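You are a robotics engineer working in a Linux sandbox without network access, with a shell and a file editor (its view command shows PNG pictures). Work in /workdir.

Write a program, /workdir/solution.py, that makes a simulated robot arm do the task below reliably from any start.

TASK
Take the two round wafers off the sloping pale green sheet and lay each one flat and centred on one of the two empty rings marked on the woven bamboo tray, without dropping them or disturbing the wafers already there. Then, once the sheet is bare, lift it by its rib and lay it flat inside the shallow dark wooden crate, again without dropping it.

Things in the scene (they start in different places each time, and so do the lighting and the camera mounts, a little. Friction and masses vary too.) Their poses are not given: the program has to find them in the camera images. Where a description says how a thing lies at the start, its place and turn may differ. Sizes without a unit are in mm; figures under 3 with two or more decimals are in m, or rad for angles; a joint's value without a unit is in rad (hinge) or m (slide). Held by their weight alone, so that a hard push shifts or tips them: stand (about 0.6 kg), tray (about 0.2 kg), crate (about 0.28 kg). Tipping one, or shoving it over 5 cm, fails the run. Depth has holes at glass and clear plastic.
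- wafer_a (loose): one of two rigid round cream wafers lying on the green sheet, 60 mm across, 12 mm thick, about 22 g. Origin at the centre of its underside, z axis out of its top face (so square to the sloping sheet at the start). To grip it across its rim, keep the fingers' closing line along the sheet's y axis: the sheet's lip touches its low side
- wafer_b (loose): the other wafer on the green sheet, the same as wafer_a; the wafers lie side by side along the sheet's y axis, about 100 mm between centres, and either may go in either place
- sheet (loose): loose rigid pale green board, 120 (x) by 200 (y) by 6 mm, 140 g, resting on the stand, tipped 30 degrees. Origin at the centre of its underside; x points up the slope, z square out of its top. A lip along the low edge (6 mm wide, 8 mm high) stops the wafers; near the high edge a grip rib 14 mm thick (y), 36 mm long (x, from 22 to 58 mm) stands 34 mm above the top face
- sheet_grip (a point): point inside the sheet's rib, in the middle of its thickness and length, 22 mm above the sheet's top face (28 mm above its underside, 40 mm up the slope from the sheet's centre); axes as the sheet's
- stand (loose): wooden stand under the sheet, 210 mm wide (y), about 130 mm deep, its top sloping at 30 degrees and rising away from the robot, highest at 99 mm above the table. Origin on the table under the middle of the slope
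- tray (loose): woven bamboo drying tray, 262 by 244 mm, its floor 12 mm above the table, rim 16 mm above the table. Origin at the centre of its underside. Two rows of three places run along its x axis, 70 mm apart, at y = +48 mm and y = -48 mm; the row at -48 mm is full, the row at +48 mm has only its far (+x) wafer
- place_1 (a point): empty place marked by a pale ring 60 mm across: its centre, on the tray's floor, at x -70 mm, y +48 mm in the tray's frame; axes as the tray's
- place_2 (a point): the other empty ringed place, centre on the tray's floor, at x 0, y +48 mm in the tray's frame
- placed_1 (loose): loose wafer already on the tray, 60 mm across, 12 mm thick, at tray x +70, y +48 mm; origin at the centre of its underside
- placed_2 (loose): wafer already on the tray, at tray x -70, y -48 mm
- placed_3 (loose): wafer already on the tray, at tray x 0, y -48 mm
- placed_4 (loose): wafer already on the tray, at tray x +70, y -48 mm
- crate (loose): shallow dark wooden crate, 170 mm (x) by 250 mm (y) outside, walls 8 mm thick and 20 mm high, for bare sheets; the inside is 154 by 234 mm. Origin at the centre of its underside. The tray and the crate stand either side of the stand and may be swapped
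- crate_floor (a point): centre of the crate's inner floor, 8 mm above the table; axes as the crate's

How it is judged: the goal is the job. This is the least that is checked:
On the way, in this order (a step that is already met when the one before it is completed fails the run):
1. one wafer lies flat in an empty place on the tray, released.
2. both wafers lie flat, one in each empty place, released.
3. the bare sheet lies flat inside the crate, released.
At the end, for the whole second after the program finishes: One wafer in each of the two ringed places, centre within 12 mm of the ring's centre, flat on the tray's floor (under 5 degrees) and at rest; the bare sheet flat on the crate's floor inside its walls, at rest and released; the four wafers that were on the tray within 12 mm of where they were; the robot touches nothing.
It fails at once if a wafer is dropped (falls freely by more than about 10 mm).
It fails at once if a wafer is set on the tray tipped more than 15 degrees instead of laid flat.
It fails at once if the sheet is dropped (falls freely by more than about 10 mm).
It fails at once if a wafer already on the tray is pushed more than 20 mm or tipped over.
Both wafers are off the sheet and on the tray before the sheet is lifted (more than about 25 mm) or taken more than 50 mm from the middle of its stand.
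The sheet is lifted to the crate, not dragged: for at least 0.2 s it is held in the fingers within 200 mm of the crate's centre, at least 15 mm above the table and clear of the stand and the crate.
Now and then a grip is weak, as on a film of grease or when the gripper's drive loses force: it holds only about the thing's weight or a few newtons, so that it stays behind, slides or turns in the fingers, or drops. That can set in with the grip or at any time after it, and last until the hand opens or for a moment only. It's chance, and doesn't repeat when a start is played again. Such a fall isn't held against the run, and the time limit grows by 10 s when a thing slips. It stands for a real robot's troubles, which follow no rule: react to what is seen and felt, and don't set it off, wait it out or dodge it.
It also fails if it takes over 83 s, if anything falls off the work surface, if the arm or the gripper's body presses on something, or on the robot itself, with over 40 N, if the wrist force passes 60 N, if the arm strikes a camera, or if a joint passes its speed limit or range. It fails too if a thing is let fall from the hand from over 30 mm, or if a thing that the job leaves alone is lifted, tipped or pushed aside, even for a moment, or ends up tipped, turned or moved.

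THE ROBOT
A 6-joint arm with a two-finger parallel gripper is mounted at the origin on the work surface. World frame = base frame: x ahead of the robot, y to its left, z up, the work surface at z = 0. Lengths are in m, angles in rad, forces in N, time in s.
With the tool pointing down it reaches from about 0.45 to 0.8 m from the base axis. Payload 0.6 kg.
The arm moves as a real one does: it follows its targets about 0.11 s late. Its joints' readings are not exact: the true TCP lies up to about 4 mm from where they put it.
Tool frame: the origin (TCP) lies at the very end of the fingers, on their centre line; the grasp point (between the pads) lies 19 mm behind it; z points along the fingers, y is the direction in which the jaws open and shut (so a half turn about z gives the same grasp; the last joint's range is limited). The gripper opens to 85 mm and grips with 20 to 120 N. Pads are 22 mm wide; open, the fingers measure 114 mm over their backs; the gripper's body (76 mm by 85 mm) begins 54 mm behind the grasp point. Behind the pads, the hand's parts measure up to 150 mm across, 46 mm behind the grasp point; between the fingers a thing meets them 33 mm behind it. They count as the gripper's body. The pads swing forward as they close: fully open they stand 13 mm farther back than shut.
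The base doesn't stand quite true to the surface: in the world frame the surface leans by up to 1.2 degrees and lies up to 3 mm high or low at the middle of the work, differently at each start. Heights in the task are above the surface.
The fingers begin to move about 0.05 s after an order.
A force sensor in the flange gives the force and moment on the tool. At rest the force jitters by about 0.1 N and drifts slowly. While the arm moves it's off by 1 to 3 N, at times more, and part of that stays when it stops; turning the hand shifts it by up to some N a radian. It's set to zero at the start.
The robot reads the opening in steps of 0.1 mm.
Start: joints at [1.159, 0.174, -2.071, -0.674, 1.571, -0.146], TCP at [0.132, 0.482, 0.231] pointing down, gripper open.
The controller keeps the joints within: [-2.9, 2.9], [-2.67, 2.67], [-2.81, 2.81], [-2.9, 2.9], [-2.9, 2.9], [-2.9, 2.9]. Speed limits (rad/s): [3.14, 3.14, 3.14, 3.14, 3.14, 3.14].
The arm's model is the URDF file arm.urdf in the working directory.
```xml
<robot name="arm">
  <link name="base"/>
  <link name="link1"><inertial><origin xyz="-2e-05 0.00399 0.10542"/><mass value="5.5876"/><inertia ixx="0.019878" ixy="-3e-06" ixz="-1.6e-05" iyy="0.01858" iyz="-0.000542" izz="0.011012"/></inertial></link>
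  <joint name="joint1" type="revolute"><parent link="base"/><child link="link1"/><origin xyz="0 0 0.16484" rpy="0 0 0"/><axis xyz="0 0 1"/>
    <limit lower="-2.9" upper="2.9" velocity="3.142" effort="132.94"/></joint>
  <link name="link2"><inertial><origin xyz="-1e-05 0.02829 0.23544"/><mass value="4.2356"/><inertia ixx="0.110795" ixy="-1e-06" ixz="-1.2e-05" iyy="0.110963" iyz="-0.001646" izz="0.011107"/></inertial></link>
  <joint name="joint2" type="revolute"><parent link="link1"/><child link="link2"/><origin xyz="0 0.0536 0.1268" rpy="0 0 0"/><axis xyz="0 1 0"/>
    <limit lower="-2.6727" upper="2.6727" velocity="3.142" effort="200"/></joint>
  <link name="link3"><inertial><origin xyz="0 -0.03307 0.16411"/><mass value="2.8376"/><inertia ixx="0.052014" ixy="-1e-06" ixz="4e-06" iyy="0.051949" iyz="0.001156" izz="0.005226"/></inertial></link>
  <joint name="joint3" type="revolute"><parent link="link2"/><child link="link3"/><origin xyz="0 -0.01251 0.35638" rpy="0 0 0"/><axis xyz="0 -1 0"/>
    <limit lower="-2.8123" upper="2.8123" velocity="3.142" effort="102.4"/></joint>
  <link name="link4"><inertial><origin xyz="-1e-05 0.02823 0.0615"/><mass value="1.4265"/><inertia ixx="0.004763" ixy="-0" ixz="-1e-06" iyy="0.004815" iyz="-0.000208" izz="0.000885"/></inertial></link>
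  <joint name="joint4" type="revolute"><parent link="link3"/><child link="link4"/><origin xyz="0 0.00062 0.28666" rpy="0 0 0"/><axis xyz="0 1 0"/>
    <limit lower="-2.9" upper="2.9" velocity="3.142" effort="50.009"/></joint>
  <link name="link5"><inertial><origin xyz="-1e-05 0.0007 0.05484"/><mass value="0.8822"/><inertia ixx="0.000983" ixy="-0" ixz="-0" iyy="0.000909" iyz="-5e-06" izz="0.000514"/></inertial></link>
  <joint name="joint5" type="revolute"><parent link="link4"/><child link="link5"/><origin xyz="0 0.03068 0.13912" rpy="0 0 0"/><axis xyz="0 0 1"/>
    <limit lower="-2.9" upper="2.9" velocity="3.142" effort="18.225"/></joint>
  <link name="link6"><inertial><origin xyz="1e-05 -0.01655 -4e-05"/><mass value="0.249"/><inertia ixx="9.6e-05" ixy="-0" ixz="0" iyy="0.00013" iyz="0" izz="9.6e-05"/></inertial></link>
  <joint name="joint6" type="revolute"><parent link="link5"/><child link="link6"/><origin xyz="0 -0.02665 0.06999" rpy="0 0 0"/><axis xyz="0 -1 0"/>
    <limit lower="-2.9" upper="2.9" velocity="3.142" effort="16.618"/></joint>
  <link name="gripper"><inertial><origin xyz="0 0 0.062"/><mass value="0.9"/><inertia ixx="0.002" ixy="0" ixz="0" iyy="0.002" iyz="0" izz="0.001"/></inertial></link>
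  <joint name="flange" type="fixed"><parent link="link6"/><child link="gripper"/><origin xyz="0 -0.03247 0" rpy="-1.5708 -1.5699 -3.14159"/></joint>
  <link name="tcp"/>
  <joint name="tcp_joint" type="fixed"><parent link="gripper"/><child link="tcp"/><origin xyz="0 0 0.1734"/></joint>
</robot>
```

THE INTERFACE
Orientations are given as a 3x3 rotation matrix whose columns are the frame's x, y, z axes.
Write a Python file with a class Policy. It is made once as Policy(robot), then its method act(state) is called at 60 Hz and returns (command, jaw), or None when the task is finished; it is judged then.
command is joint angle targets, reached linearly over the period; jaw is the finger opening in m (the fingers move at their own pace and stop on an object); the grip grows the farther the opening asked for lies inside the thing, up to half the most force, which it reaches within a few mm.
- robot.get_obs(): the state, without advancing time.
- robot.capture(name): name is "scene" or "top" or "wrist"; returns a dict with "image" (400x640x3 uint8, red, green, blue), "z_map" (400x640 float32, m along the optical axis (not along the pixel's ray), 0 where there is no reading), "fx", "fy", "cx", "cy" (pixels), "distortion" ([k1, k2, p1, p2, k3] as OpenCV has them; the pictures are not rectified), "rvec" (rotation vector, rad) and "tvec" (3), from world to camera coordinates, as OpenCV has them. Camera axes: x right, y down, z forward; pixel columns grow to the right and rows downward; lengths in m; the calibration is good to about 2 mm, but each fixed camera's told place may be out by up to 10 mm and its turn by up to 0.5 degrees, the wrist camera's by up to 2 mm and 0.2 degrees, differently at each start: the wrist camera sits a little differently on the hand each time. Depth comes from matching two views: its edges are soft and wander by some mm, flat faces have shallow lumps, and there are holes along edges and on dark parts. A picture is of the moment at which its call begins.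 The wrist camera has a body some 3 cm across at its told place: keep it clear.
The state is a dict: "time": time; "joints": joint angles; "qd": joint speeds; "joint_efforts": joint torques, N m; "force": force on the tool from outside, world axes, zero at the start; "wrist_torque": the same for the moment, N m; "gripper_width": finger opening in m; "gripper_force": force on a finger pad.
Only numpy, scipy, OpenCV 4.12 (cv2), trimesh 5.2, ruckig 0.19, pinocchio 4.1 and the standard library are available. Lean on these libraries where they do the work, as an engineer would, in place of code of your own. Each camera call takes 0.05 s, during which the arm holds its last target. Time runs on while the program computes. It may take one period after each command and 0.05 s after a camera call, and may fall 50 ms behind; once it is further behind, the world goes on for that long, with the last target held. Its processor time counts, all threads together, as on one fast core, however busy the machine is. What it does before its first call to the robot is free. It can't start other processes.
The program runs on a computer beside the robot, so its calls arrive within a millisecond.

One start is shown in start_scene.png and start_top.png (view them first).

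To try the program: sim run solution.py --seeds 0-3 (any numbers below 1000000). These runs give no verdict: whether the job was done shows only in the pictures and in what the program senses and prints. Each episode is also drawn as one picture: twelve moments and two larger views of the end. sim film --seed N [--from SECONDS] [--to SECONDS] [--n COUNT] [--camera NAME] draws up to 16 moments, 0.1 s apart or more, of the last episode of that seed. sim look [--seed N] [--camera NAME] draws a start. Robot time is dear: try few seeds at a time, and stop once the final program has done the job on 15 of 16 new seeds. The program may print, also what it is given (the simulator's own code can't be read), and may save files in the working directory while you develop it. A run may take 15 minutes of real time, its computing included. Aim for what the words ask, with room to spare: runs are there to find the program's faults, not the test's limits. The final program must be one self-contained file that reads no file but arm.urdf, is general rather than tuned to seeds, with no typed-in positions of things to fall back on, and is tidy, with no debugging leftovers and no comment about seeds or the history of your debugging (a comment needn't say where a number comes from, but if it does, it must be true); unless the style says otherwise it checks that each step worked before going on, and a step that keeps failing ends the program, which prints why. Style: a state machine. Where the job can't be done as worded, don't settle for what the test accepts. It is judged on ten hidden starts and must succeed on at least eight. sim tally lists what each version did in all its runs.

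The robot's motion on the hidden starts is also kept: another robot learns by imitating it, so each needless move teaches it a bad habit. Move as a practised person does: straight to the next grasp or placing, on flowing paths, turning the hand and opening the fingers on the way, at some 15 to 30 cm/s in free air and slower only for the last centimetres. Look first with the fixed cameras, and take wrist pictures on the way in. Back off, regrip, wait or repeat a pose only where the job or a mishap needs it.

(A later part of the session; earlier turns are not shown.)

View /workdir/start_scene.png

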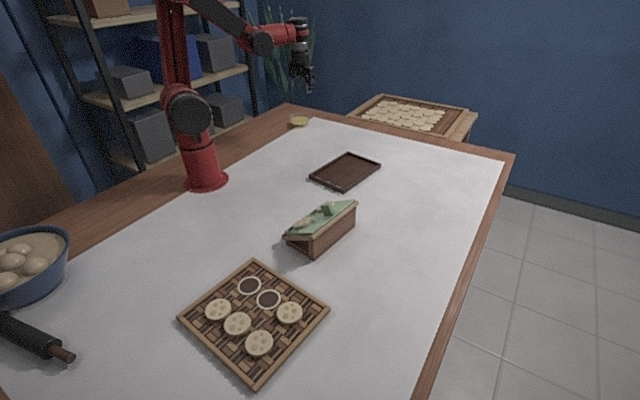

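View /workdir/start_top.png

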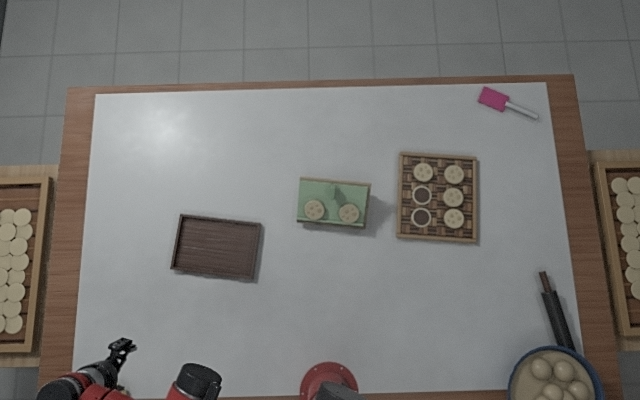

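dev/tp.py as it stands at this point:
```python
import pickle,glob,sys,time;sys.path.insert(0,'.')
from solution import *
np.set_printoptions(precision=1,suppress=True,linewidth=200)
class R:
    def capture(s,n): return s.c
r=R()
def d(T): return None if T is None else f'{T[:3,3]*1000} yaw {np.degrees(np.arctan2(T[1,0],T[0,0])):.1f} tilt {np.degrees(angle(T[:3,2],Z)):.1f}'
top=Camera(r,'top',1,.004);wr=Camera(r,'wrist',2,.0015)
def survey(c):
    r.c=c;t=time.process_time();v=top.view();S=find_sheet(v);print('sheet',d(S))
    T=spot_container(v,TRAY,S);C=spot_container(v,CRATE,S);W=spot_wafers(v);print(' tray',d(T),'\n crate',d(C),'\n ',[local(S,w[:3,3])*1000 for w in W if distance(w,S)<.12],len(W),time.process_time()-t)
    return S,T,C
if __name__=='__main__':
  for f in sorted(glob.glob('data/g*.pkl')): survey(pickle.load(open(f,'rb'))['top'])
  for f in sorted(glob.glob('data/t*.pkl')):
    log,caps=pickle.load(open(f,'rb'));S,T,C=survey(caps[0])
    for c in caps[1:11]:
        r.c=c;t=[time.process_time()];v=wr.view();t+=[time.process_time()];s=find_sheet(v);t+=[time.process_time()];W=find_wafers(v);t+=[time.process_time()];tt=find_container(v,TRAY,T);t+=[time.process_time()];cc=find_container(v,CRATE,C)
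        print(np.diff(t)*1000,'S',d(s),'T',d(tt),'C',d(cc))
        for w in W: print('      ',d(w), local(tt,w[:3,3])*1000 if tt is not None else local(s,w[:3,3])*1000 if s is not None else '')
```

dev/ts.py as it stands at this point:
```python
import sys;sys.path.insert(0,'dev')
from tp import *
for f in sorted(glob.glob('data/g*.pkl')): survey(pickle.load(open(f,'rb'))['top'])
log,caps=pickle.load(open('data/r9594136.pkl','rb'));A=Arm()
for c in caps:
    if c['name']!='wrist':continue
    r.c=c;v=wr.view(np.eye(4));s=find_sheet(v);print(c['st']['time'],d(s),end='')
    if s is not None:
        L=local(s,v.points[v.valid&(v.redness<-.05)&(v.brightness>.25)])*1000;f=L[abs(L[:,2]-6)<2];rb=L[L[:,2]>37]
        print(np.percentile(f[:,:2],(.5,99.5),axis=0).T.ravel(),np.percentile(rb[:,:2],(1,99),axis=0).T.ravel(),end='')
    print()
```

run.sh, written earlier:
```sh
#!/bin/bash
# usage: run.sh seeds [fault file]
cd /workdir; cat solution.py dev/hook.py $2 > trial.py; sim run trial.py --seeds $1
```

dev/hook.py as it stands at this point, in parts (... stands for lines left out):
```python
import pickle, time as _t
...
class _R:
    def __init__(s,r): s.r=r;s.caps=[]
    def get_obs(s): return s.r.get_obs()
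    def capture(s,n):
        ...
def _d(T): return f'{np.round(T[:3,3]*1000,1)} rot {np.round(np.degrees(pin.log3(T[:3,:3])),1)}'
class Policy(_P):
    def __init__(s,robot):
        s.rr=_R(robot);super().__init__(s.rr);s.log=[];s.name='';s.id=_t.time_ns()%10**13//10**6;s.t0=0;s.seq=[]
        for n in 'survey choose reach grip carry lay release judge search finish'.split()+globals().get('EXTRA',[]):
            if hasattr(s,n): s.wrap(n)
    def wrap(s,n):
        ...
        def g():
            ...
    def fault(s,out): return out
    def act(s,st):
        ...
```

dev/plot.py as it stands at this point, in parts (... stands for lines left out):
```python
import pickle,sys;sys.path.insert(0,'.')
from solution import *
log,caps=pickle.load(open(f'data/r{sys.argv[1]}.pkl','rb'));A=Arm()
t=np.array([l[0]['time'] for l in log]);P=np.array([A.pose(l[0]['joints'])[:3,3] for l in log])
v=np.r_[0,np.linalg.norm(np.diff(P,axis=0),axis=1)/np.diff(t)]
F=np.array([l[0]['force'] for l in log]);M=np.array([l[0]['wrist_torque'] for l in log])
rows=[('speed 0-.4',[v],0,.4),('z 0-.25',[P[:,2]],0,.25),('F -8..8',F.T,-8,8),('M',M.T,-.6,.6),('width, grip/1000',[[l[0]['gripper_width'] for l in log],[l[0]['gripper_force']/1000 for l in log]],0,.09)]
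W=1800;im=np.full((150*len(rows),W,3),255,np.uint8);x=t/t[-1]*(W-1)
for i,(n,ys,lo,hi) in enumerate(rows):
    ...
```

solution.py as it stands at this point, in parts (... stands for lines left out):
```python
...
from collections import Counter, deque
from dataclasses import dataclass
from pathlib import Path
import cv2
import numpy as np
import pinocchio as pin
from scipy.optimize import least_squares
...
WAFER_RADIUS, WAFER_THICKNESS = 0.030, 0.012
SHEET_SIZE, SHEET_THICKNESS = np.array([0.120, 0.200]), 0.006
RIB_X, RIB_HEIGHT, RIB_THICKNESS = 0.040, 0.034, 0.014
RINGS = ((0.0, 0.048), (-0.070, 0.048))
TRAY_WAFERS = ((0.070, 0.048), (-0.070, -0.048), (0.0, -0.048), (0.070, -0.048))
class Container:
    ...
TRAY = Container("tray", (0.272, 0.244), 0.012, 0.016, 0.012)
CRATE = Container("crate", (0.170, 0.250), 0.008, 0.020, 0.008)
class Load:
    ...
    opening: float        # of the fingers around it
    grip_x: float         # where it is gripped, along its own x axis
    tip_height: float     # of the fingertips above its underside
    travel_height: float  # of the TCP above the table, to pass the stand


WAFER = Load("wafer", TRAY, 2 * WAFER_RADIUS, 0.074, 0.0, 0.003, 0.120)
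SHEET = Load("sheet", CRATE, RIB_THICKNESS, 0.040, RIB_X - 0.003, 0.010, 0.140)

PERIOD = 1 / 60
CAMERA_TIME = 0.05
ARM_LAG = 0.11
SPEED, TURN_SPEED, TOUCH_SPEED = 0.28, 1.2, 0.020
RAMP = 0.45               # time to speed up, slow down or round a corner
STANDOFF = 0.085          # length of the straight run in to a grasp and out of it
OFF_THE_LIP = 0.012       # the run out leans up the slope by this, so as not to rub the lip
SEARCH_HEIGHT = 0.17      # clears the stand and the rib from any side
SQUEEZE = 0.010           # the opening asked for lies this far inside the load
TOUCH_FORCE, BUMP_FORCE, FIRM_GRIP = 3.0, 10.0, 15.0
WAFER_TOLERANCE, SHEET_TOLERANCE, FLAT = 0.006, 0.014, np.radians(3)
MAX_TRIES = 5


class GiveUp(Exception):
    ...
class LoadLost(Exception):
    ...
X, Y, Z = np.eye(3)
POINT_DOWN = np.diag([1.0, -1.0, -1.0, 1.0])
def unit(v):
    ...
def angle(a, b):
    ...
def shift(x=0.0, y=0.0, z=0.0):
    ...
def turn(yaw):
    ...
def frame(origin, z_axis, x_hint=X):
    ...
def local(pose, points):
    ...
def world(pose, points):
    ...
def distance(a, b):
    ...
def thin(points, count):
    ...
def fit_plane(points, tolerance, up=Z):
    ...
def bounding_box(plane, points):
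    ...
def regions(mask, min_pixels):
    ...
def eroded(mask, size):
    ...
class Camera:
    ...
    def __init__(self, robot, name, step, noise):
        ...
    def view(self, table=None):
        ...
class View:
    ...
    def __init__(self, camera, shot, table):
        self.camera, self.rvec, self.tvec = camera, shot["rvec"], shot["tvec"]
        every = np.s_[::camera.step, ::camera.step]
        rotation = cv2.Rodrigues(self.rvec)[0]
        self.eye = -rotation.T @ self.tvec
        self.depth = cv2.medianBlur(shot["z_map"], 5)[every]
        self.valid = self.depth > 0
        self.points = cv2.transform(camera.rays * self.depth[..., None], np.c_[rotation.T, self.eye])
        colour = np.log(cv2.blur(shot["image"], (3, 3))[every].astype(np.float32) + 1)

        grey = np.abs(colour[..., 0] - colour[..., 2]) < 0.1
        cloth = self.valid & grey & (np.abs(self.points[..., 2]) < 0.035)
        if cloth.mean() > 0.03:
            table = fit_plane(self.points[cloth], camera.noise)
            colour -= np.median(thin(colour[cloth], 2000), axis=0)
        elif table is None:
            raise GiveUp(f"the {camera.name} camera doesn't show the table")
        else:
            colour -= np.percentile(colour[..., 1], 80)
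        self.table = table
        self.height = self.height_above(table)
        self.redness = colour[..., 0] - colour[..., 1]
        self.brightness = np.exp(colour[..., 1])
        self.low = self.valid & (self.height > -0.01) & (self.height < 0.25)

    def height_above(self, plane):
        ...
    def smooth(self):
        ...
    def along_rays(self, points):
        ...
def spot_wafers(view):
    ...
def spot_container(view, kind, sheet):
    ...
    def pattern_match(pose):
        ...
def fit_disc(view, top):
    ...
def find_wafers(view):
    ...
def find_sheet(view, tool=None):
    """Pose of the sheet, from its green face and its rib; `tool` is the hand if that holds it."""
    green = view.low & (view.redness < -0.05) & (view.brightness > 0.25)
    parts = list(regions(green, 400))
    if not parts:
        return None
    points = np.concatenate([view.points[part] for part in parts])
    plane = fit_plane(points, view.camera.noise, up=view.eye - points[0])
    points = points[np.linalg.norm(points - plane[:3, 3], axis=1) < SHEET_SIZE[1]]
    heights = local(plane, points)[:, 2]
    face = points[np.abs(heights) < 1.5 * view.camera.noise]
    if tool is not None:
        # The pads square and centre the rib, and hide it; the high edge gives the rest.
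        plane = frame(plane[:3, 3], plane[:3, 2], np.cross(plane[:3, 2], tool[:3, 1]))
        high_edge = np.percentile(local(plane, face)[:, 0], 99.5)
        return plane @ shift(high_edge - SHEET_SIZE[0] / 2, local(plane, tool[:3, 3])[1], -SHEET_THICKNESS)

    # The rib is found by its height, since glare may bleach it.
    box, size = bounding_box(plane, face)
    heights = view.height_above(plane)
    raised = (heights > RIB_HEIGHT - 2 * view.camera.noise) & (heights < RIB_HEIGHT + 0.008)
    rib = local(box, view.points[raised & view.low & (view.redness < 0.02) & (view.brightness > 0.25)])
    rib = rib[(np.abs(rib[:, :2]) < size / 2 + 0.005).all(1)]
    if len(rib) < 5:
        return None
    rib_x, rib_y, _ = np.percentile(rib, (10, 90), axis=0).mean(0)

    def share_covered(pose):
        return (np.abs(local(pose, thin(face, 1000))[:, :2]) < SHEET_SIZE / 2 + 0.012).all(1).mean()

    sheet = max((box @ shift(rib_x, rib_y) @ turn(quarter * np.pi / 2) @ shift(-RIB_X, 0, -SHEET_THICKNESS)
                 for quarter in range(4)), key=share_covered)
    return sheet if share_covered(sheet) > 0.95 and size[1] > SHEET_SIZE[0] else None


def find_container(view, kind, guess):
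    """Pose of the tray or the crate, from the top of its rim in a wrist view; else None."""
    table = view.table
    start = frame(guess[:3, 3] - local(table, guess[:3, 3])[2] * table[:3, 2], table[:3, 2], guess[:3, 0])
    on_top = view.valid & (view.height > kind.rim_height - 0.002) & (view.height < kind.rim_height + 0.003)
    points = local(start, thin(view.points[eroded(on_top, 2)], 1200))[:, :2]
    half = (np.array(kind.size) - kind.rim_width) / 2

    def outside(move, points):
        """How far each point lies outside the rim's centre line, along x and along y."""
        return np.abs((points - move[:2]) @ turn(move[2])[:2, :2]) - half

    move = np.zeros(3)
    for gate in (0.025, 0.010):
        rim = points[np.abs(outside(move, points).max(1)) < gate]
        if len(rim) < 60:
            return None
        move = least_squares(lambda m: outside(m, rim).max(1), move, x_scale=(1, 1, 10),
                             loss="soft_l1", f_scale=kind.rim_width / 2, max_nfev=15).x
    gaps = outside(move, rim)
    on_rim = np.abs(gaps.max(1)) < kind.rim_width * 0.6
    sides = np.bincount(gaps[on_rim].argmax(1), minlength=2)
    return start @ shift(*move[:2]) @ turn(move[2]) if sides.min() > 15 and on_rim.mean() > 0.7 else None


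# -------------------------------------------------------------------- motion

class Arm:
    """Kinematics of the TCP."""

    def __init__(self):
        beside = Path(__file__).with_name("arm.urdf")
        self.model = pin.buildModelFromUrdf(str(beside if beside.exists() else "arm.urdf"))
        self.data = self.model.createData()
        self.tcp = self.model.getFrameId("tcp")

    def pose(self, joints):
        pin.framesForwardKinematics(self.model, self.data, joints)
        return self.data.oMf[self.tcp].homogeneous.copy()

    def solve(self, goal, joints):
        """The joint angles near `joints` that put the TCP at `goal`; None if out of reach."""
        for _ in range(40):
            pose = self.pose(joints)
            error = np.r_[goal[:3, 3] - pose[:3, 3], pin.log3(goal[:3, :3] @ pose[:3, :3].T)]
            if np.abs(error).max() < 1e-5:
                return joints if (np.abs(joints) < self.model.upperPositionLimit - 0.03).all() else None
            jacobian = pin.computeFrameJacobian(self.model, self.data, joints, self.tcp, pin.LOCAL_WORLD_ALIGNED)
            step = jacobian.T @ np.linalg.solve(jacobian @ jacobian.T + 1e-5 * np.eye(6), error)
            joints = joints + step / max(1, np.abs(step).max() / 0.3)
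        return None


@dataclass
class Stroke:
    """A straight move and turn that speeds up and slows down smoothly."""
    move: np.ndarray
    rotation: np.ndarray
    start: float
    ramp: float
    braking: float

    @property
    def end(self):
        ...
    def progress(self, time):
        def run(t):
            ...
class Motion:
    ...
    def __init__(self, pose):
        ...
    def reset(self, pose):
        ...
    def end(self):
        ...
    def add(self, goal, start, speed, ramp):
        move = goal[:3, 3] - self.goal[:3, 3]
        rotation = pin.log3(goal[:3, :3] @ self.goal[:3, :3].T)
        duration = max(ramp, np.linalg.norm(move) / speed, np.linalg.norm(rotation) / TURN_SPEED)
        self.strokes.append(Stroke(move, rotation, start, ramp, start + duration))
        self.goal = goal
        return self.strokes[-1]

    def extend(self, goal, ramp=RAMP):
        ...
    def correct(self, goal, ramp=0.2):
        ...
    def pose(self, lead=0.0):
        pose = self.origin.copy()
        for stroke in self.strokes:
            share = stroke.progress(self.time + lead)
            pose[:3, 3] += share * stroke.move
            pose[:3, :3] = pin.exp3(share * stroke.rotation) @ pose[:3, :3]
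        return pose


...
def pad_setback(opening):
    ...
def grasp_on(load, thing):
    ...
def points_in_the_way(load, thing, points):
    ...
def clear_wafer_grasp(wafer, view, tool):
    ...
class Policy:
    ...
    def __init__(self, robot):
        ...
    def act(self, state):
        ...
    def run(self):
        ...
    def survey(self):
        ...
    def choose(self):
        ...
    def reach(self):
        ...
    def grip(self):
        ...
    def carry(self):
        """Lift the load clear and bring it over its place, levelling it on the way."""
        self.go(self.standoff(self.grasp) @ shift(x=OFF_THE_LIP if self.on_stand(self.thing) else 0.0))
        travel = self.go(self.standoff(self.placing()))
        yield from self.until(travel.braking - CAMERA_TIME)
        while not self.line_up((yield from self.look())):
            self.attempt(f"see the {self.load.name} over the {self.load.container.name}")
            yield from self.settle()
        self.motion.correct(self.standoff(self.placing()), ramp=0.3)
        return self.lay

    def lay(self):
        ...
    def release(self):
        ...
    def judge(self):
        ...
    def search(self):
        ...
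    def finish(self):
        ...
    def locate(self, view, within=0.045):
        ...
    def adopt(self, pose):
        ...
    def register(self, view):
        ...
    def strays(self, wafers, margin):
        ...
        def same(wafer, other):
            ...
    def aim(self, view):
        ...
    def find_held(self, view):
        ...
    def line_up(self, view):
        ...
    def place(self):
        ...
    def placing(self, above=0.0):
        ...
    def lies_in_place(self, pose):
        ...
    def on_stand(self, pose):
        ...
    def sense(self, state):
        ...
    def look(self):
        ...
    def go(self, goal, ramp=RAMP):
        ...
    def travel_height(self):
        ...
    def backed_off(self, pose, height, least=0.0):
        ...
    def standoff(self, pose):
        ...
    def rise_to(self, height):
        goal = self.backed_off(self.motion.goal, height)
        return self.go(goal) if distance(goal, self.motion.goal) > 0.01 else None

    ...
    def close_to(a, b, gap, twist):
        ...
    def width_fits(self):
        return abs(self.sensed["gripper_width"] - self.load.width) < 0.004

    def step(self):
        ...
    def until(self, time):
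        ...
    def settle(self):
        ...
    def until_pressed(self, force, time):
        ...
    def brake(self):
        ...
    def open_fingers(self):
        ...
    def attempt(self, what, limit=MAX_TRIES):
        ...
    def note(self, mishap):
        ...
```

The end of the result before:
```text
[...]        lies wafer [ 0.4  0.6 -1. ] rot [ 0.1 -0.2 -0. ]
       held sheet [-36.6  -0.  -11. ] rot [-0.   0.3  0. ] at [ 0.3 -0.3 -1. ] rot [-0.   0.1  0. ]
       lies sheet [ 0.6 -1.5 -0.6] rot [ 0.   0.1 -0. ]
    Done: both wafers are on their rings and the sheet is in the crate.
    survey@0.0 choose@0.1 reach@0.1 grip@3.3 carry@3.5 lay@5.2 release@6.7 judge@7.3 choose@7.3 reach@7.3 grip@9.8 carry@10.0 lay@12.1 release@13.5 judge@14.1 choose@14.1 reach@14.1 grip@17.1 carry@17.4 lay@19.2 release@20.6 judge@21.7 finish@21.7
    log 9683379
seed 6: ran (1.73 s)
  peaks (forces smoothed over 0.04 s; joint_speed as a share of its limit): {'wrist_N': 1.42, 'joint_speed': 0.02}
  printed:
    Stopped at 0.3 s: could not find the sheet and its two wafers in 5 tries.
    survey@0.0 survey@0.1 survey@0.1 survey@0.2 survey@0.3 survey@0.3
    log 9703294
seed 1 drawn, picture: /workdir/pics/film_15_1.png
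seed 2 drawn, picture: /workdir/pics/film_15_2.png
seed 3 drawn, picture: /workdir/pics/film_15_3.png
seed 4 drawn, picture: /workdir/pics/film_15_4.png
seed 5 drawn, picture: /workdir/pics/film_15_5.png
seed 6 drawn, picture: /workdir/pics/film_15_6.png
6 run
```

```bash
cd /workdir; sed -i 's|s.id=_t.time_ns()%10\*\*13//10\*\*6|s.id=_t.time_ns()%10**13//10**3|' dev/hook.py; cat > dev/x.py <<'E'
import sys;sys.path.insert(0,'dev')
from tp import *
np.set_printoptions(precision=2)
for f in sorted(glob.glob('data/r*.pkl')):
    log,caps=pickle.load(open(f,'rb'));q=np.array([l[1] for l in log]);print(f,len(log),q.min(0),q.max(0),log[q[:,2].argmin()][0]['time'])
log,caps=pickle.load(open('data/r9703294.pkl','rb'));r.c=caps[0];v=top.view();S=find_sheet(v);print(d(S),[d(w) for w in spot_wafers(v)])
cm=lambda x,lo,hi: cv2.applyColorMap(np.clip((x-lo)/(hi-lo)*255,0,255).astype(np.uint8),cv2.COLORMAP_TURBO)
c=np.s_[130:280,230:420]
cv2.imwrite('dev/a.png',cv2.resize(np.hstack([r.c['image'][c][...,::-1],cm(v.redness[c],-.3,.3),cm(v.brightness[c],0,1.5)]),None,fx=3,fy=3,interpolation=0))
A=Arm();q0=log[0][1]
for x in np.arange(.40,.56,.02):
  print(x,[ (lambda q:None if q is None else round(q[2],2))(A.solve(frame([x,0,z],np.array([np.sin(t),0,-np.cos(t)])),np.array([0,.3,-2.2,-.9,1.57,0]))) for z,t in((.135,.52),(.2,.52),(.135,.35),(.135,0),(.06,.52))])
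E
python3 dev/x.py
```

View /workdir/dev/a.png

View /workdir/pics/film_15_3.png

```text
data/r9594136.pkl 1221 [-0.72  0.11 -2.6  -2.26  1.47 -0.85] [ 1.16  1.14 -1.52 -0.67  1.68  0.59] 1.5333
data/r9679491.pkl 1173 [-0.74  0.12 -2.61 -2.2   1.48 -0.59] [ 1.16  1.12 -1.8  -0.67  1.67  0.46] 1.5167
data/r9679505.pkl 1163 [-0.74  0.1  -2.74 -2.38  1.55 -0.71] [ 1.16  1.15 -1.75 -0.67  1.85  0.41] 1.6
data/r9679506.pkl 1283 [-0.72  0.12 -2.62 -2.32  1.5  -0.51] [ 1.16  1.16 -1.56 -0.67  1.69  0.58] 1.5167
data/r9683379.pkl 1254 [-0.68  0.12 -2.57 -2.04  1.5  -0.56] [ 1.16  1.13 -1.82 -0.67  1.68  0.84] 1.4833
data/r9703294.pkl 5 [ 1.16  0.18 -2.08 -0.67  1.57 -0.15] [ 1.16  0.18 -2.08 -0.67  1.57 -0.15] 0.0
None ['[647.6  221.47  14.39] yaw -0.0 tilt 0.8', '[575.83 227.34  16.6 ] yaw -0.0 tilt 0.8', '[654.26 317.87  13.9 ] yaw -0.0 tilt 0.8', '[507.91 232.84  15.83] yaw -0.0 tilt 0.8', '[570.55 -84.43  61.69] yaw -0.0 tilt 0.8', '[572.09  15.02  62.06] yaw -0.0 tilt 0.8', '[  20.47 -662.88  102.18] yaw -0.0 tilt 0.8']
0.4 [None, None, None, np.float64(-2.55), None]
0.42000000000000004 [None, None, np.float64(-2.78), np.float64(-2.48), None]
0.44000000000000006 [np.float64(-2.74), np.float64(-2.78), np.float64(-2.7), np.float64(-2.42), None]
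0.4600000000000001 [np.float64(-2.67), np.float64(-2.71), np.float64(-2.63), np.float64(-2.35), np.float64(-2.54)]
0.4800000000000001 [np.float64(-2.6), np.float64(-2.63), np.float64(-2.56), np.float64(-2.28), np.float64(-2.48)]
0.5000000000000001 [np.float64(-2.53), np.float64(-2.56), np.float64(-2.49), np.float64(-2.21), np.float64(-2.42)]
0.5200000000000001 [np.float64(-2.47), np.float64(-2.49), np.float64(-2.41), np.float64(-2.14), np.float64(-2.36)]
0.5400000000000001 [np.float64(-2.4), np.float64(-2.42), np.float64(-2.34), np.float64(-2.07), np.float64(-2.3)]
0.5600000000000002 [np.float64(-2.33), np.float64(-2.35), np.float64(-2.27), np.float64(-1.99), np.float64(-2.23)]
```

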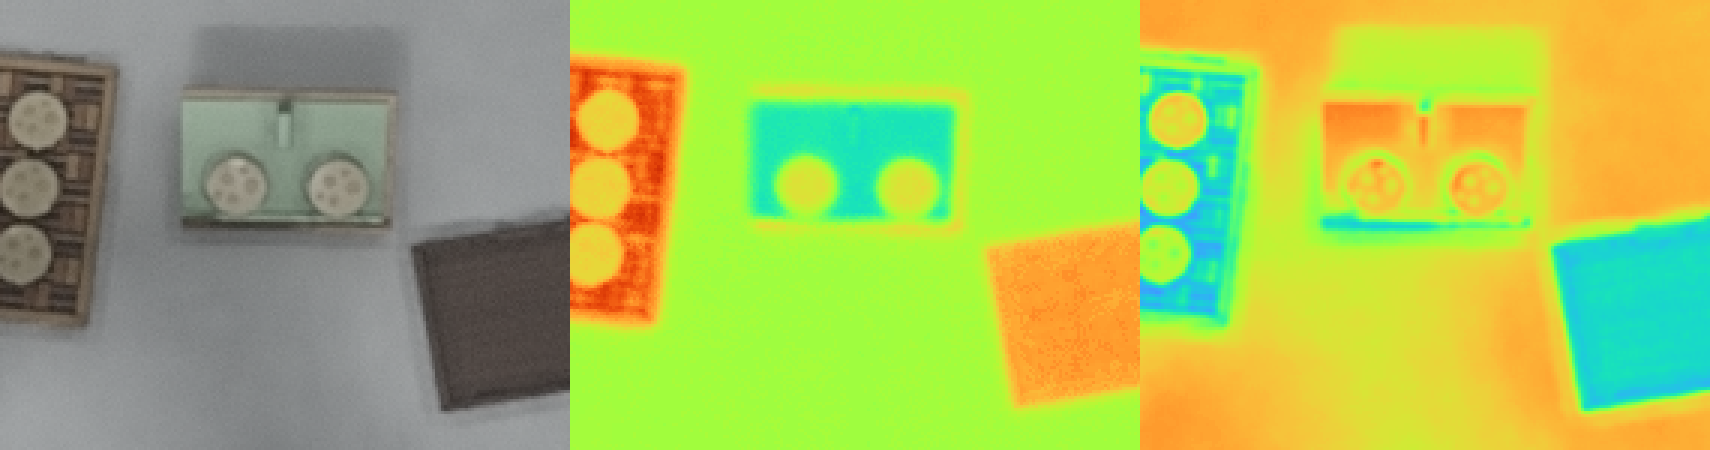

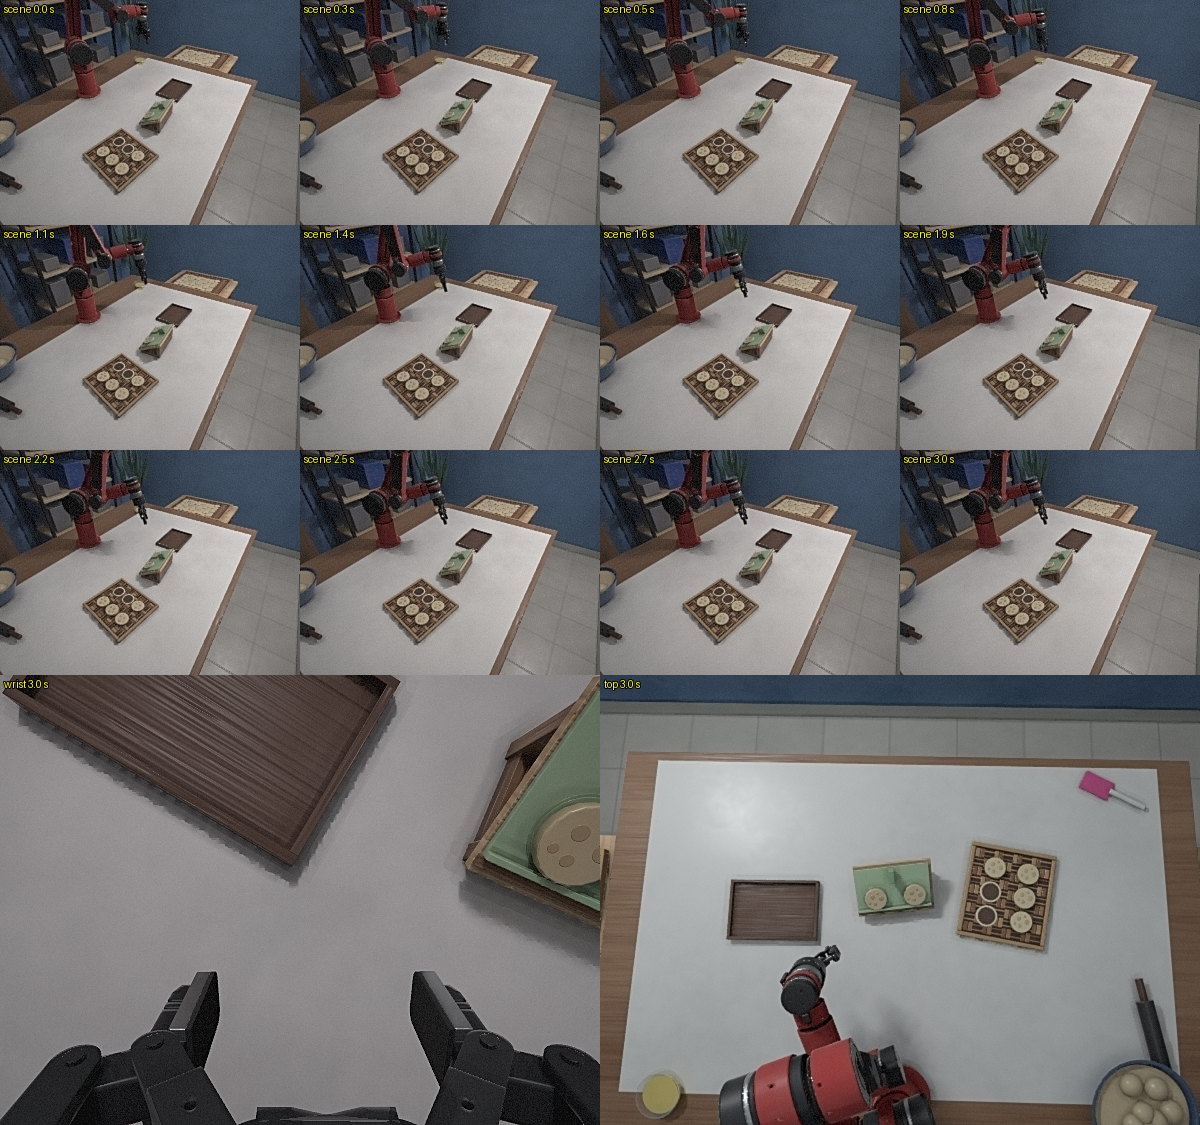

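```bash
cd /workdir; python3 - <<'E'
s=open('solution.py').read()
def rep(a,b):
    global s
    assert s.count(a)==1,a
    s=s.replace(a,b)
rep('''    raised = (heights > RIB_HEIGHT - 2 * view.camera.noise) & (heights < RIB_HEIGHT + 0.008)
''','''    raised = (heights > RIB_HEIGHT / 2) & (heights < RIB_HEIGHT + 0.008)
''')
rep('''    rib_x, rib_y, _ = np.percentile(rib, (10, 90), axis=0).mean(0)
''','''    crest = rib[rib[:, 2] > np.percentile(rib[:, 2], 90) - 2 * view.camera.noise]
    rib_x, rib_y, _ = np.percentile(crest, (10, 90), axis=0).mean(0)
''')
rep('''    green = view.low & (view.redness < -0.05) & (view.brightness > 0.25)
''','''    green = view.low & (view.redness < -0.035) & (view.yellowness > 0.04) & (view.brightness > 0.25)
''')
rep('''        self.brightness =''','''        self.yellowness = colour[..., 1] - colour[..., 2]
        self.brightness =''')
rep('''    """A straight move and turn that speeds up and slows down smoothly."""
    move: np.ndarray
''','''    """A move and turn that speeds up and slows down smoothly; straight but for its bow."""
    move: np.ndarray
    bow: np.ndarray
''')
rep('''        duration = max(ramp, np.linalg.norm(move) / speed, np.linalg.norm(rotation) / TURN_SPEED)
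        self.strokes.append(Stroke(move, rotation,''','''        # A chord that would cut in towards the base, folding the elbow shut, bows outwards.
        ends = np.array([self.goal[:3, 3], goal[:3, 3]]) * (1, 1, 0)
        middle = ends.mean(0)
        bow = unit(middle) * max(0.0, min(*np.linalg.norm(ends, axis=1), INNER_RADIUS) - np.linalg.norm(middle))
        length = np.hypot(np.linalg.norm(move), 3 * np.linalg.norm(bow))
        duration = max(ramp, length / speed, np.linalg.norm(rotation) / TURN_SPEED)
        self.strokes.append(Stroke(move, bow, rotation,''')
rep('''share * stroke.move
''','''share * stroke.move + 4 * share * (1 - share) * stroke.bow
''')
rep('''SQUEEZE = ''','''INNER_RADIUS = 0.48       # paths keep this far from the base axis where their ends do
SQUEEZE = ''')
open('solution.py','w').write(s)
E
python3 dev/ts.py | grep -v -e tray -e crate; python3 dev/x.py | sed -n 7p; python3 dev/plot.py 9679506
cat > dev/tr.py <<'E'
import pickle,sys;sys.path.insert(0,'.')
from solution import *
np.set_printoptions(precision=2,suppress=True,linewidth=200)
log,caps=pickle.load(open(f'data/r{sys.argv[1]}.pkl','rb'));A=Arm()
for st,q,j,n in log[::int(sys.argv[4])]:
    if float(sys.argv[2])<=st['time']<=float(sys.argv[3]): print('%.2f'%st['time'],n,1000*A.pose(st['joints'])[:3,3],st['force'],st['wrist_torque'],'%.1f %.1f'%(1000*st['gripper_width'],st['gripper_force']))
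E
python3 dev/tr.py 9679506 9.1 10 2
```

View /workdir/dev/a.png

```text
sheet [556.1  18.8  67.9] yaw 8.1 tilt 29.3
  [array([-28.9,  50.7,   7. ]), array([-30.1, -55.5,   5.1])] 6 0.08303172900000011
sheet [600.1  33.   74.1] yaw -4.4 tilt 28.4
  [array([-28.4,  54. ,   5.2]), array([-26.9, -49.3,   7.4])] 8 0.049056326000000094
sheet [559.1  56.6  61.4] yaw 16.0 tilt 26.8
  [array([-31.4,  51. ,   6.2]), array([-29.3, -48.3,   5.8])] 6 0.05150258199999991
sheet [613.9  -2.9  71. ] yaw -13.4 tilt 27.1
  [array([-30.4,  48.4,   6.2]), array([-28.9, -56.3,   5.9])] 11 0.05046712200000014
sheet [659.   11.6  59.3] yaw -3.0 tilt 28.4
  [array([-28.9,  49.1,   7.7]), array([-28.4, -52.2,   6.8])] 10 0.046719919999999915
sheet [605.8  27.1  58.9] yaw -4.5 tilt 27.7
  [array([-30.1, -52.6,   3.2]), array([-28.7,  50.3,   7. ])] 6 0.051647392999999875
2.15 [608.3   0.2  66.2] yaw -12.2 tilt 29.4[-51.4  58.9 -97.7  98.2] [-71.   55.1  -7.2  71.1]
2.8667 [609.5  -1.5  68. ] yaw -10.5 tilt 29.4[-54.8  59.9 -99.3  99. ] [-15.3  56.5  -6.9  88.9]
5.3167 None
6.0833 None
6.9667 None
7.5333 None
8.4167 [601.5  -4.1  65.1] yaw -12.5 tilt 29.4[-47.9  66.4 -94.5  47.1] [  -5.6   49.5 -128.8    2.6]
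9.1333 [608.7  -1.5  67.9] yaw -11.8 tilt 29.4[-54.6  58.7 -98.4  99.6] [-19.9  56.3 -27.3   6.8]
11.3167 None
12.0833 None
12.9667 None
13.5333 None
15.1833 [607.6  -1.4  68.6] yaw -12.4 tilt 29.4[-55.6  58.4 -98.   99.6] [ 10.8  56.4 -86.1   7.1]
15.9 [607.8  -0.7  68.2] yaw -12.5 tilt 29.4[-54.3  59.  -99.4  98.2] [-16.9  56.7 -49.1  46.9]
18.2833 [570.7 194.5 136. ] yaw -14.4 tilt 10.7[-32.3  60.5 -99.6  98.5] [ 15.   57.4 -52.   53.1]
19.05 [565.6 308.8 117.6] yaw -13.6 tilt 0.8[-29.1  63.6 -99.9  98.4] [ 23.5  60.8 -50.4  51.6]
19.95 [569.8 309.   14.8] yaw -13.7 tilt 0.9[-33.8  59.3 -98.8  97.7] [ 19.2  56.7 -51.4  26.5]
20.5167 [570.5 309.9  14.7] yaw -13.7 tilt 0.9[-45.4  57.5 -98.2  20.5] [ 22.   56.9 -35.7   6.1]
21.1833 [568.9 309.9  14.4] yaw -13.5 tilt 0.9[-54.   60.  -99.4  97.7] [-12.8  57.5 -47.1  47.5]
21.4 [569.1 310.2  14.4] yaw -13.7 tilt 0.9[-54.   60.  -99.7  97.2] [-10.8  57.6 -44.2  44.7]
[601.75 -34.14  71.53] yaw 0.0 tilt 28.1 ['[647.6  221.47  14.39] yaw -0.0 tilt 0.8', '[575.83 227.34  16.6 ] yaw -0.0 tilt 0.8', '[654.26 317.87  13.9 ] yaw -0.0 tilt 0.8', '[507.91 232.84  15.83] yaw -0.0 tilt 0.8', '[570.55 -84.43  61.69] yaw -0.0 tilt 0.8', '[572.09  15.02  62.06] yaw -0.0 tilt 0.8', '[  20.47 -662.88  102.18] yaw -0.0 tilt 0.8']
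9.12 grip [568.25 -14.16  57.52] [-1.59 -0.58  0.  ] [-0.    0.42 -0.02] 74.0 0.0
9.15 grip [568.3  -14.14  57.34] [-1.43 -1.09 -0.54] [ 0.    0.39 -0.  ] 70.5 0.0
9.18 grip [568.3  -14.12  57.23] [-1.61 -0.91 -0.42] [-0.01  0.41 -0.01] 66.0 0.0
9.22 grip [568.26 -14.1   57.1 ] [-1.77 -0.93 -0.48] [-0.    0.41 -0.02] 61.1 0.1
9.25 grip [568.41 -14.1   57.81] [-2.49 -0.58  3.03] [ 0.    0.29 -0.  ] 57.4 64.8
9.28 carry [568.63 -14.1   57.84] [-3.67 -1.1   3.52] [0.07 0.49 0.04] 57.3 62.8
9.32 carry [568.55 -14.09  57.78] [-4.3  -0.88  4.57] [0.11 0.26 0.05] 57.3 62.7
9.35 carry [568.56 -14.1   57.78] [-4.18 -0.81  4.11] [0.07 0.41 0.02] 57.3 62.7
9.38 carry [568.54 -14.08  57.76] [-5.07 -1.19  5.32] [0.08 0.38 0.02] 57.3 62.8
9.42 carry [568.56 -14.06  57.78] [-4.96 -0.91  4.64] [0.13 0.41 0.06] 57.3 62.8
9.45 carry [568.55 -14.12  57.59] [-2.08 -0.6   2.99] [-0.05  0.12 -0.05] 57.2 64.5
9.48 carry [568.39 -14.06  57.53] [ 1.25 -0.75  1.16] [-0.01 -0.27 -0.03] 57.2 64.5
9.52 carry [567.57 -14.07  57.56] [ 0.09 -1.53 -0.42] [-0.03  0.06 -0.02] 58.6 23.4
9.55 carry [566.25 -13.84  57.94] [-0.83 -1.   -1.67] [-0.02  0.34 -0.03] 59.5 7.7
9.58 carry [564.96 -13.54  59.41] [-0.85 -0.82 -2.21] [-0.    0.45 -0.  ] 59.8 3.0
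9.62 carry [563.69 -13.39  62.05] [-1.5  -0.75 -2.06] [ 0.01  0.45 -0.02] 59.8 2.1
9.65 carry [562.38 -13.43  65.68] [-0.66 -1.41 -1.32] [0.01 0.42 0.  ] 59.8 1.8
9.68 carry [560.9  -13.53  69.95] [-0.6  -1.15 -1.54] [ 0.02  0.39 -0.01] 59.8 0.9
9.72 carry [559.19 -13.52  74.7 ] [-0.53 -1.15 -0.58] [-0.01  0.41 -0.01] 58.3 0.0
9.75 search [557.25 -13.49  79.85] [-1.06 -1.2  -1.11] [ 0.    0.39 -0.02] 53.3 0.0
9.78 search [555.13 -13.47  85.35] [-1.75 -1.17 -1.29] [ 0.01  0.41 -0.01] 50.4 0.0
9.82 search [552.94 -13.48  91.16] [-1.7  -1.31 -1.88] [0.01 0.39 0.  ] 51.5 0.0
9.85 search [550.79 -13.54  97.11] [-1.57 -0.76 -0.67] [ 0.01  0.41 -0.01] 56.0 0.0
9.88 search [548.77 -13.64 102.81] [-1.73 -0.54 -0.47] [ 0.04  0.38 -0.01] 60.8 0.0
9.92 search [546.93 -13.92 107.76] [-2.12 -1.17  0.24] [ 0.01  0.36 -0.01] 65.5 0.0
9.95 search [545.25 -14.35 111.73] [-1.82 -0.73  0.08] [-0.    0.37 -0.02] 70.2 0.0
9.98 search [543.86 -14.93 114.81] [-2.07 -0.84  0.49] [-0.    0.38 -0.01] 73.5 0.0
```

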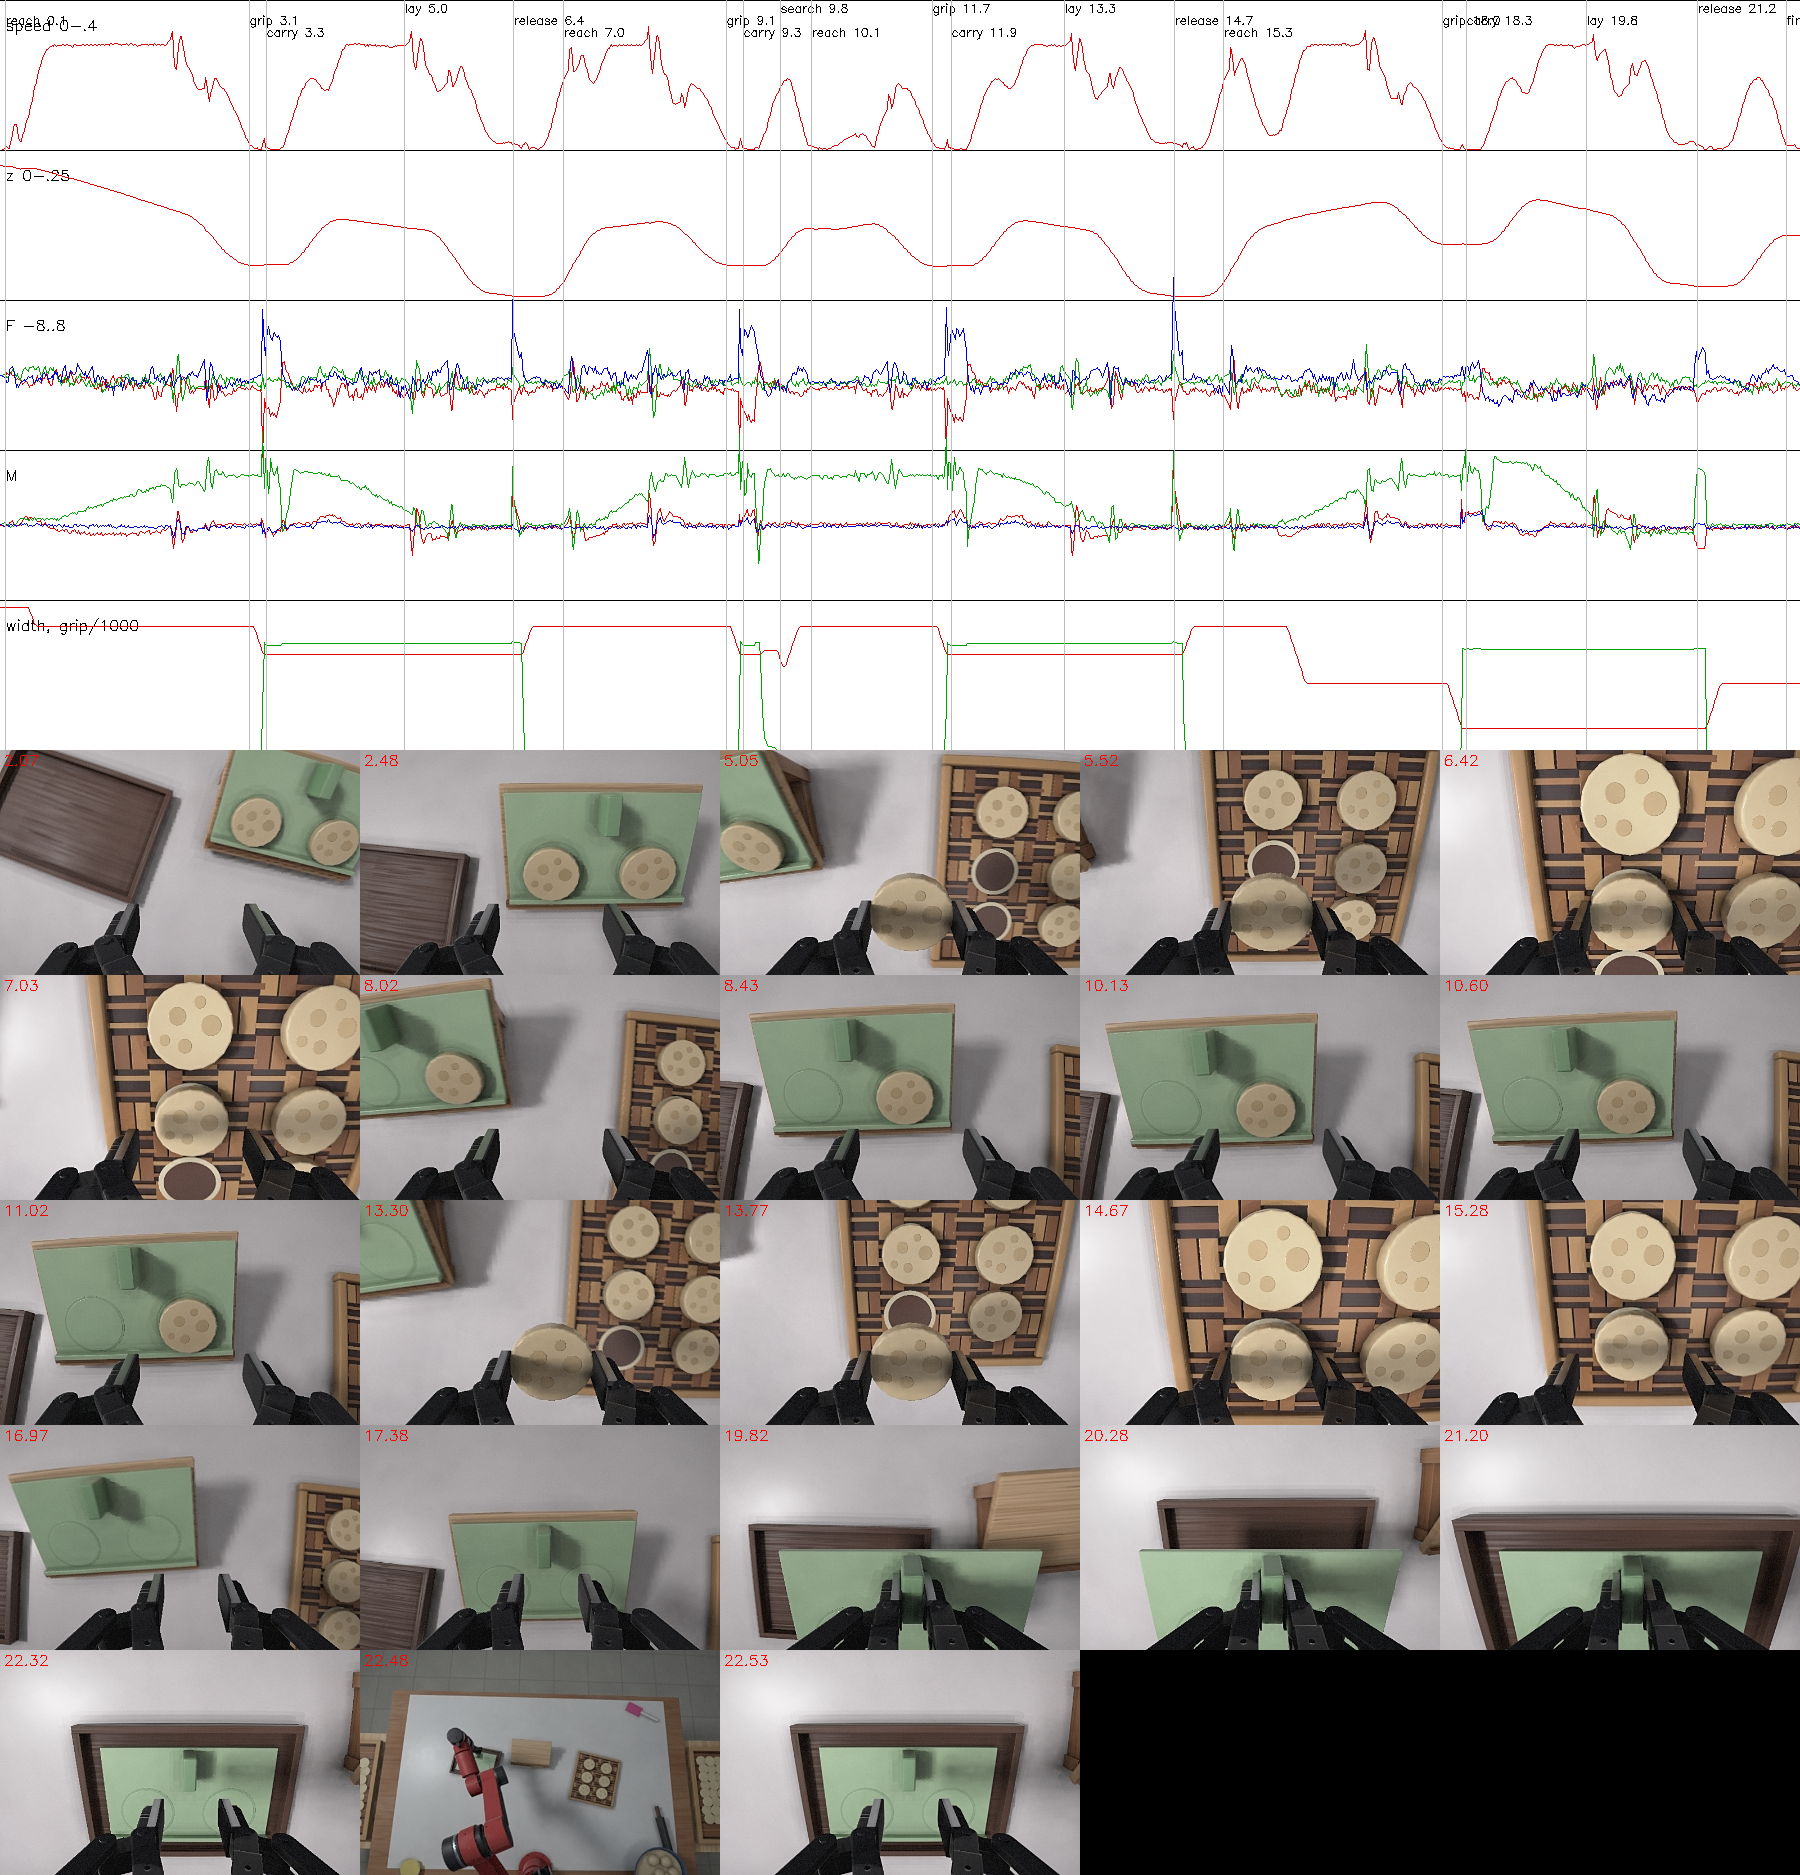

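```bash
cd /workdir; python3 - <<'E'
s=open('solution.py').read()
def rep(a,b):
    global s
    assert s.count(a)==1,a
    s=s.replace(a,b)
rep('''        self.go(self.standoff(self.grasp) @ shift(x=OFF_THE_LIP if self.on_stand(self.thing) else 0.0))
''','''        self.go(shift(z=max(STANDOFF, self.travel_height() - self.grasp[2, 3])) @ self.grasp)
''')
rep('''OFF_THE_LIP = 0.012       # the run out leans up the slope by this, so as not to rub the lip
''','')
rep('RIB_X - 0.003, 0.010, 0.140','RIB_X - 0.007, 0.0085, 0.140')
rep('self.load.width) < 0.004','self.load.width) < 0.005')
rep('self.motion.goal) > 0.01 else None','self.motion.goal) > 0.025 else None')
open('solution.py','w').write(s)
E
cat > dev/f_probe.py <<'E'

# probe: hold the sheet in mid air and ease the grip step by step
class Policy(Policy):
    def carry(s):
        if s.load is WAFER: return (yield from _P.carry(s))
        s.go(shift(z=.085)@s.grasp);s.go(s.standoff(s.placing()));yield from s.settle()
        s.line_up((yield from s.look()))
        for inside in (3,2,1,.6,.4,.3,.2,.15,.1,.07,.04):
            s.jaw=.014-inside/1000
            for k in range(3):
                for i in range(10): yield
                ok=s.find_held((yield from s.look()))
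                if k==2 or inside<.25: print(inside,'%.2f w %.1f f %.1f'%(s.sensed['time'],s.sensed['gripper_width']*1000,s.sensed['gripper_force']),ok,_d(POINT_DOWN@s.held))
            if s.sensed['gripper_force']<.05: break
        return None
E
dev/run.sh 3-3 dev/f_probe.py
```

```text
seed 3: stopped at 25.02 s: the program stopped with an error, or used up its computing time (25.02 s)
  peaks (forces smoothed over 0.04 s; joint_speed as a share of its limit): {'wrist_N': 6.33, 'joint_speed': 0.78}
  printed:
    Traceback (most recent call last):
      File "/workdir/trial.py", line 937, in act
        pickle.dump((s.log,s.rr.caps),open(f'/workdir/data/r{s.id}.pkl','wb'));return None
        ~~~~~~~~~~~^^^^^^^^^^^^^^^^^^^^^^^^^^^^^^^^^^^^^^^^^^^^^^^^^^^^^^^^^^^
    OSError: [Errno 27] File too large
       held wafer [ 1.3 -0.4  5.8] rot [ 0.  -1.3  0. ] at [-0.1  0.2 -0.5] rot [0.  0.1 0. ]
       lies wafer [-0.6  0.2 -0.5] rot [-0.  -0.1  0. ]
       held wafer [-0.1 -0.5  0.3] rot [ 0.2  0.3 -0. ] at [ 0.4  0.2 -0.6] rot [ 0. -0.  0.]
       lies wafer [ 0.3  0.3 -0.6] rot [ 0.  -0.1 -0. ]
    3 17.92 w 12.9 f 63.8 True [-30.9   0.  -12.3] rot [ 0.  -3.1  0. ]
    2 18.62 w 12.9 f 63.8 True [-30.9   0.  -12.4] rot [ 0.  -3.1  0. ]
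    1 19.32 w 13.2 f 49.3 True [-30.9   0.  -12.3] rot [ 0.  -3.1  0. ]
    0.6 20.02 w 13.5 f 29.6 True [-30.9   0.  -12.2] rot [ 0.  -3.1  0. ]
    0.4 20.72 w 13.6 f 19.7 True [-30.8   0.  -12.2] rot [ 0.  -3.1  0. ]
    0.3 21.42 w 13.7 f 14.8 True [-30.8   0.  -12.2] rot [ 0.  -3.1  0. ]
    0.2 21.65 w 13.8 f 9.8 True [-30.9   0.  -12.2] rot [ 0.  -3.1  0. ]
    0.2 21.88 w 13.8 f 9.8 True [-30.8   0.  -12.2] rot [ 0.  -3.1  0. ]
    0.2 22.12 w 13.8 f 9.8 True [-30.8   0.  -12.2] rot [ 0.  -3.1  0. ]
    0.15 22.35 w 13.8 f 7.3 True [-30.8   0.  -12.2] rot [ 0.  -3.1  0. ]
    0.15 22.58 w 13.8 f 7.3 True [-30.9   0.  -12.2] rot [ 0.  -3.1  0. ]
    0.15 22.82 w 13.8 f 7.3 True [-30.9   0.  -12.2] rot [ 0.  -3.1  0. ]
    0.1 23.05 w 13.9 f 4.8 True [-30.8   0.  -12.2] rot [ 0.  -3.1  0. ]
    0.1 23.28 w 13.9 f 4.8 True [-30.9   0.  -12.2] rot [ 0.  -3.1  0. ]
    0.1 23.52 w 13.9 f 4.8 True [-30.8   0.  -12.2] rot [ 0.  -3.1  0. ]
    0.07 23.75 w 13.9 f 3.3 True [-30.8   0.  -12.2] rot [ 0.  -3.1  0. ]
    0.07 23.98 w 13.9 f 3.3 True [-30.8   0.  -12.2] rot [ 0.  -3.1  0. ]
    0.07 24.22 w 13.9 f 3.3 True [-30.8   0.  -12.1] rot [ 0.  -3.1  0. ]
    0.04 24.45 w 13.9 f 1.8 True [-25.    0.  -18.5] rot [  0.  -13.6   0. ]
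    0.04 24.68 w 13.9 f 1.8 True [  0.7  -0.  -30.3] rot [ -0.  -46.1  -0. ]
    0.04 24.92 w 13.9 f 1.8 True [  0.6  -0.  -30.3] rot [ -0.  -46.1  -0. ]
    survey@0.0 choose@0.1 reach@0.1 grip@3.2 carry@3.4 lay@5.0 release@6.7 judge@7.3 choose@7.3 reach@7.3 grip@9.2 carry@9.4 lay@10.6 release@12.0 judge@12.6 choose@12.6 reach@12.6 grip@14.6 carry@14.9
    log 9839009174
seed 3 drawn, picture: /workdir/pics/film_16_3.png
1 run
```

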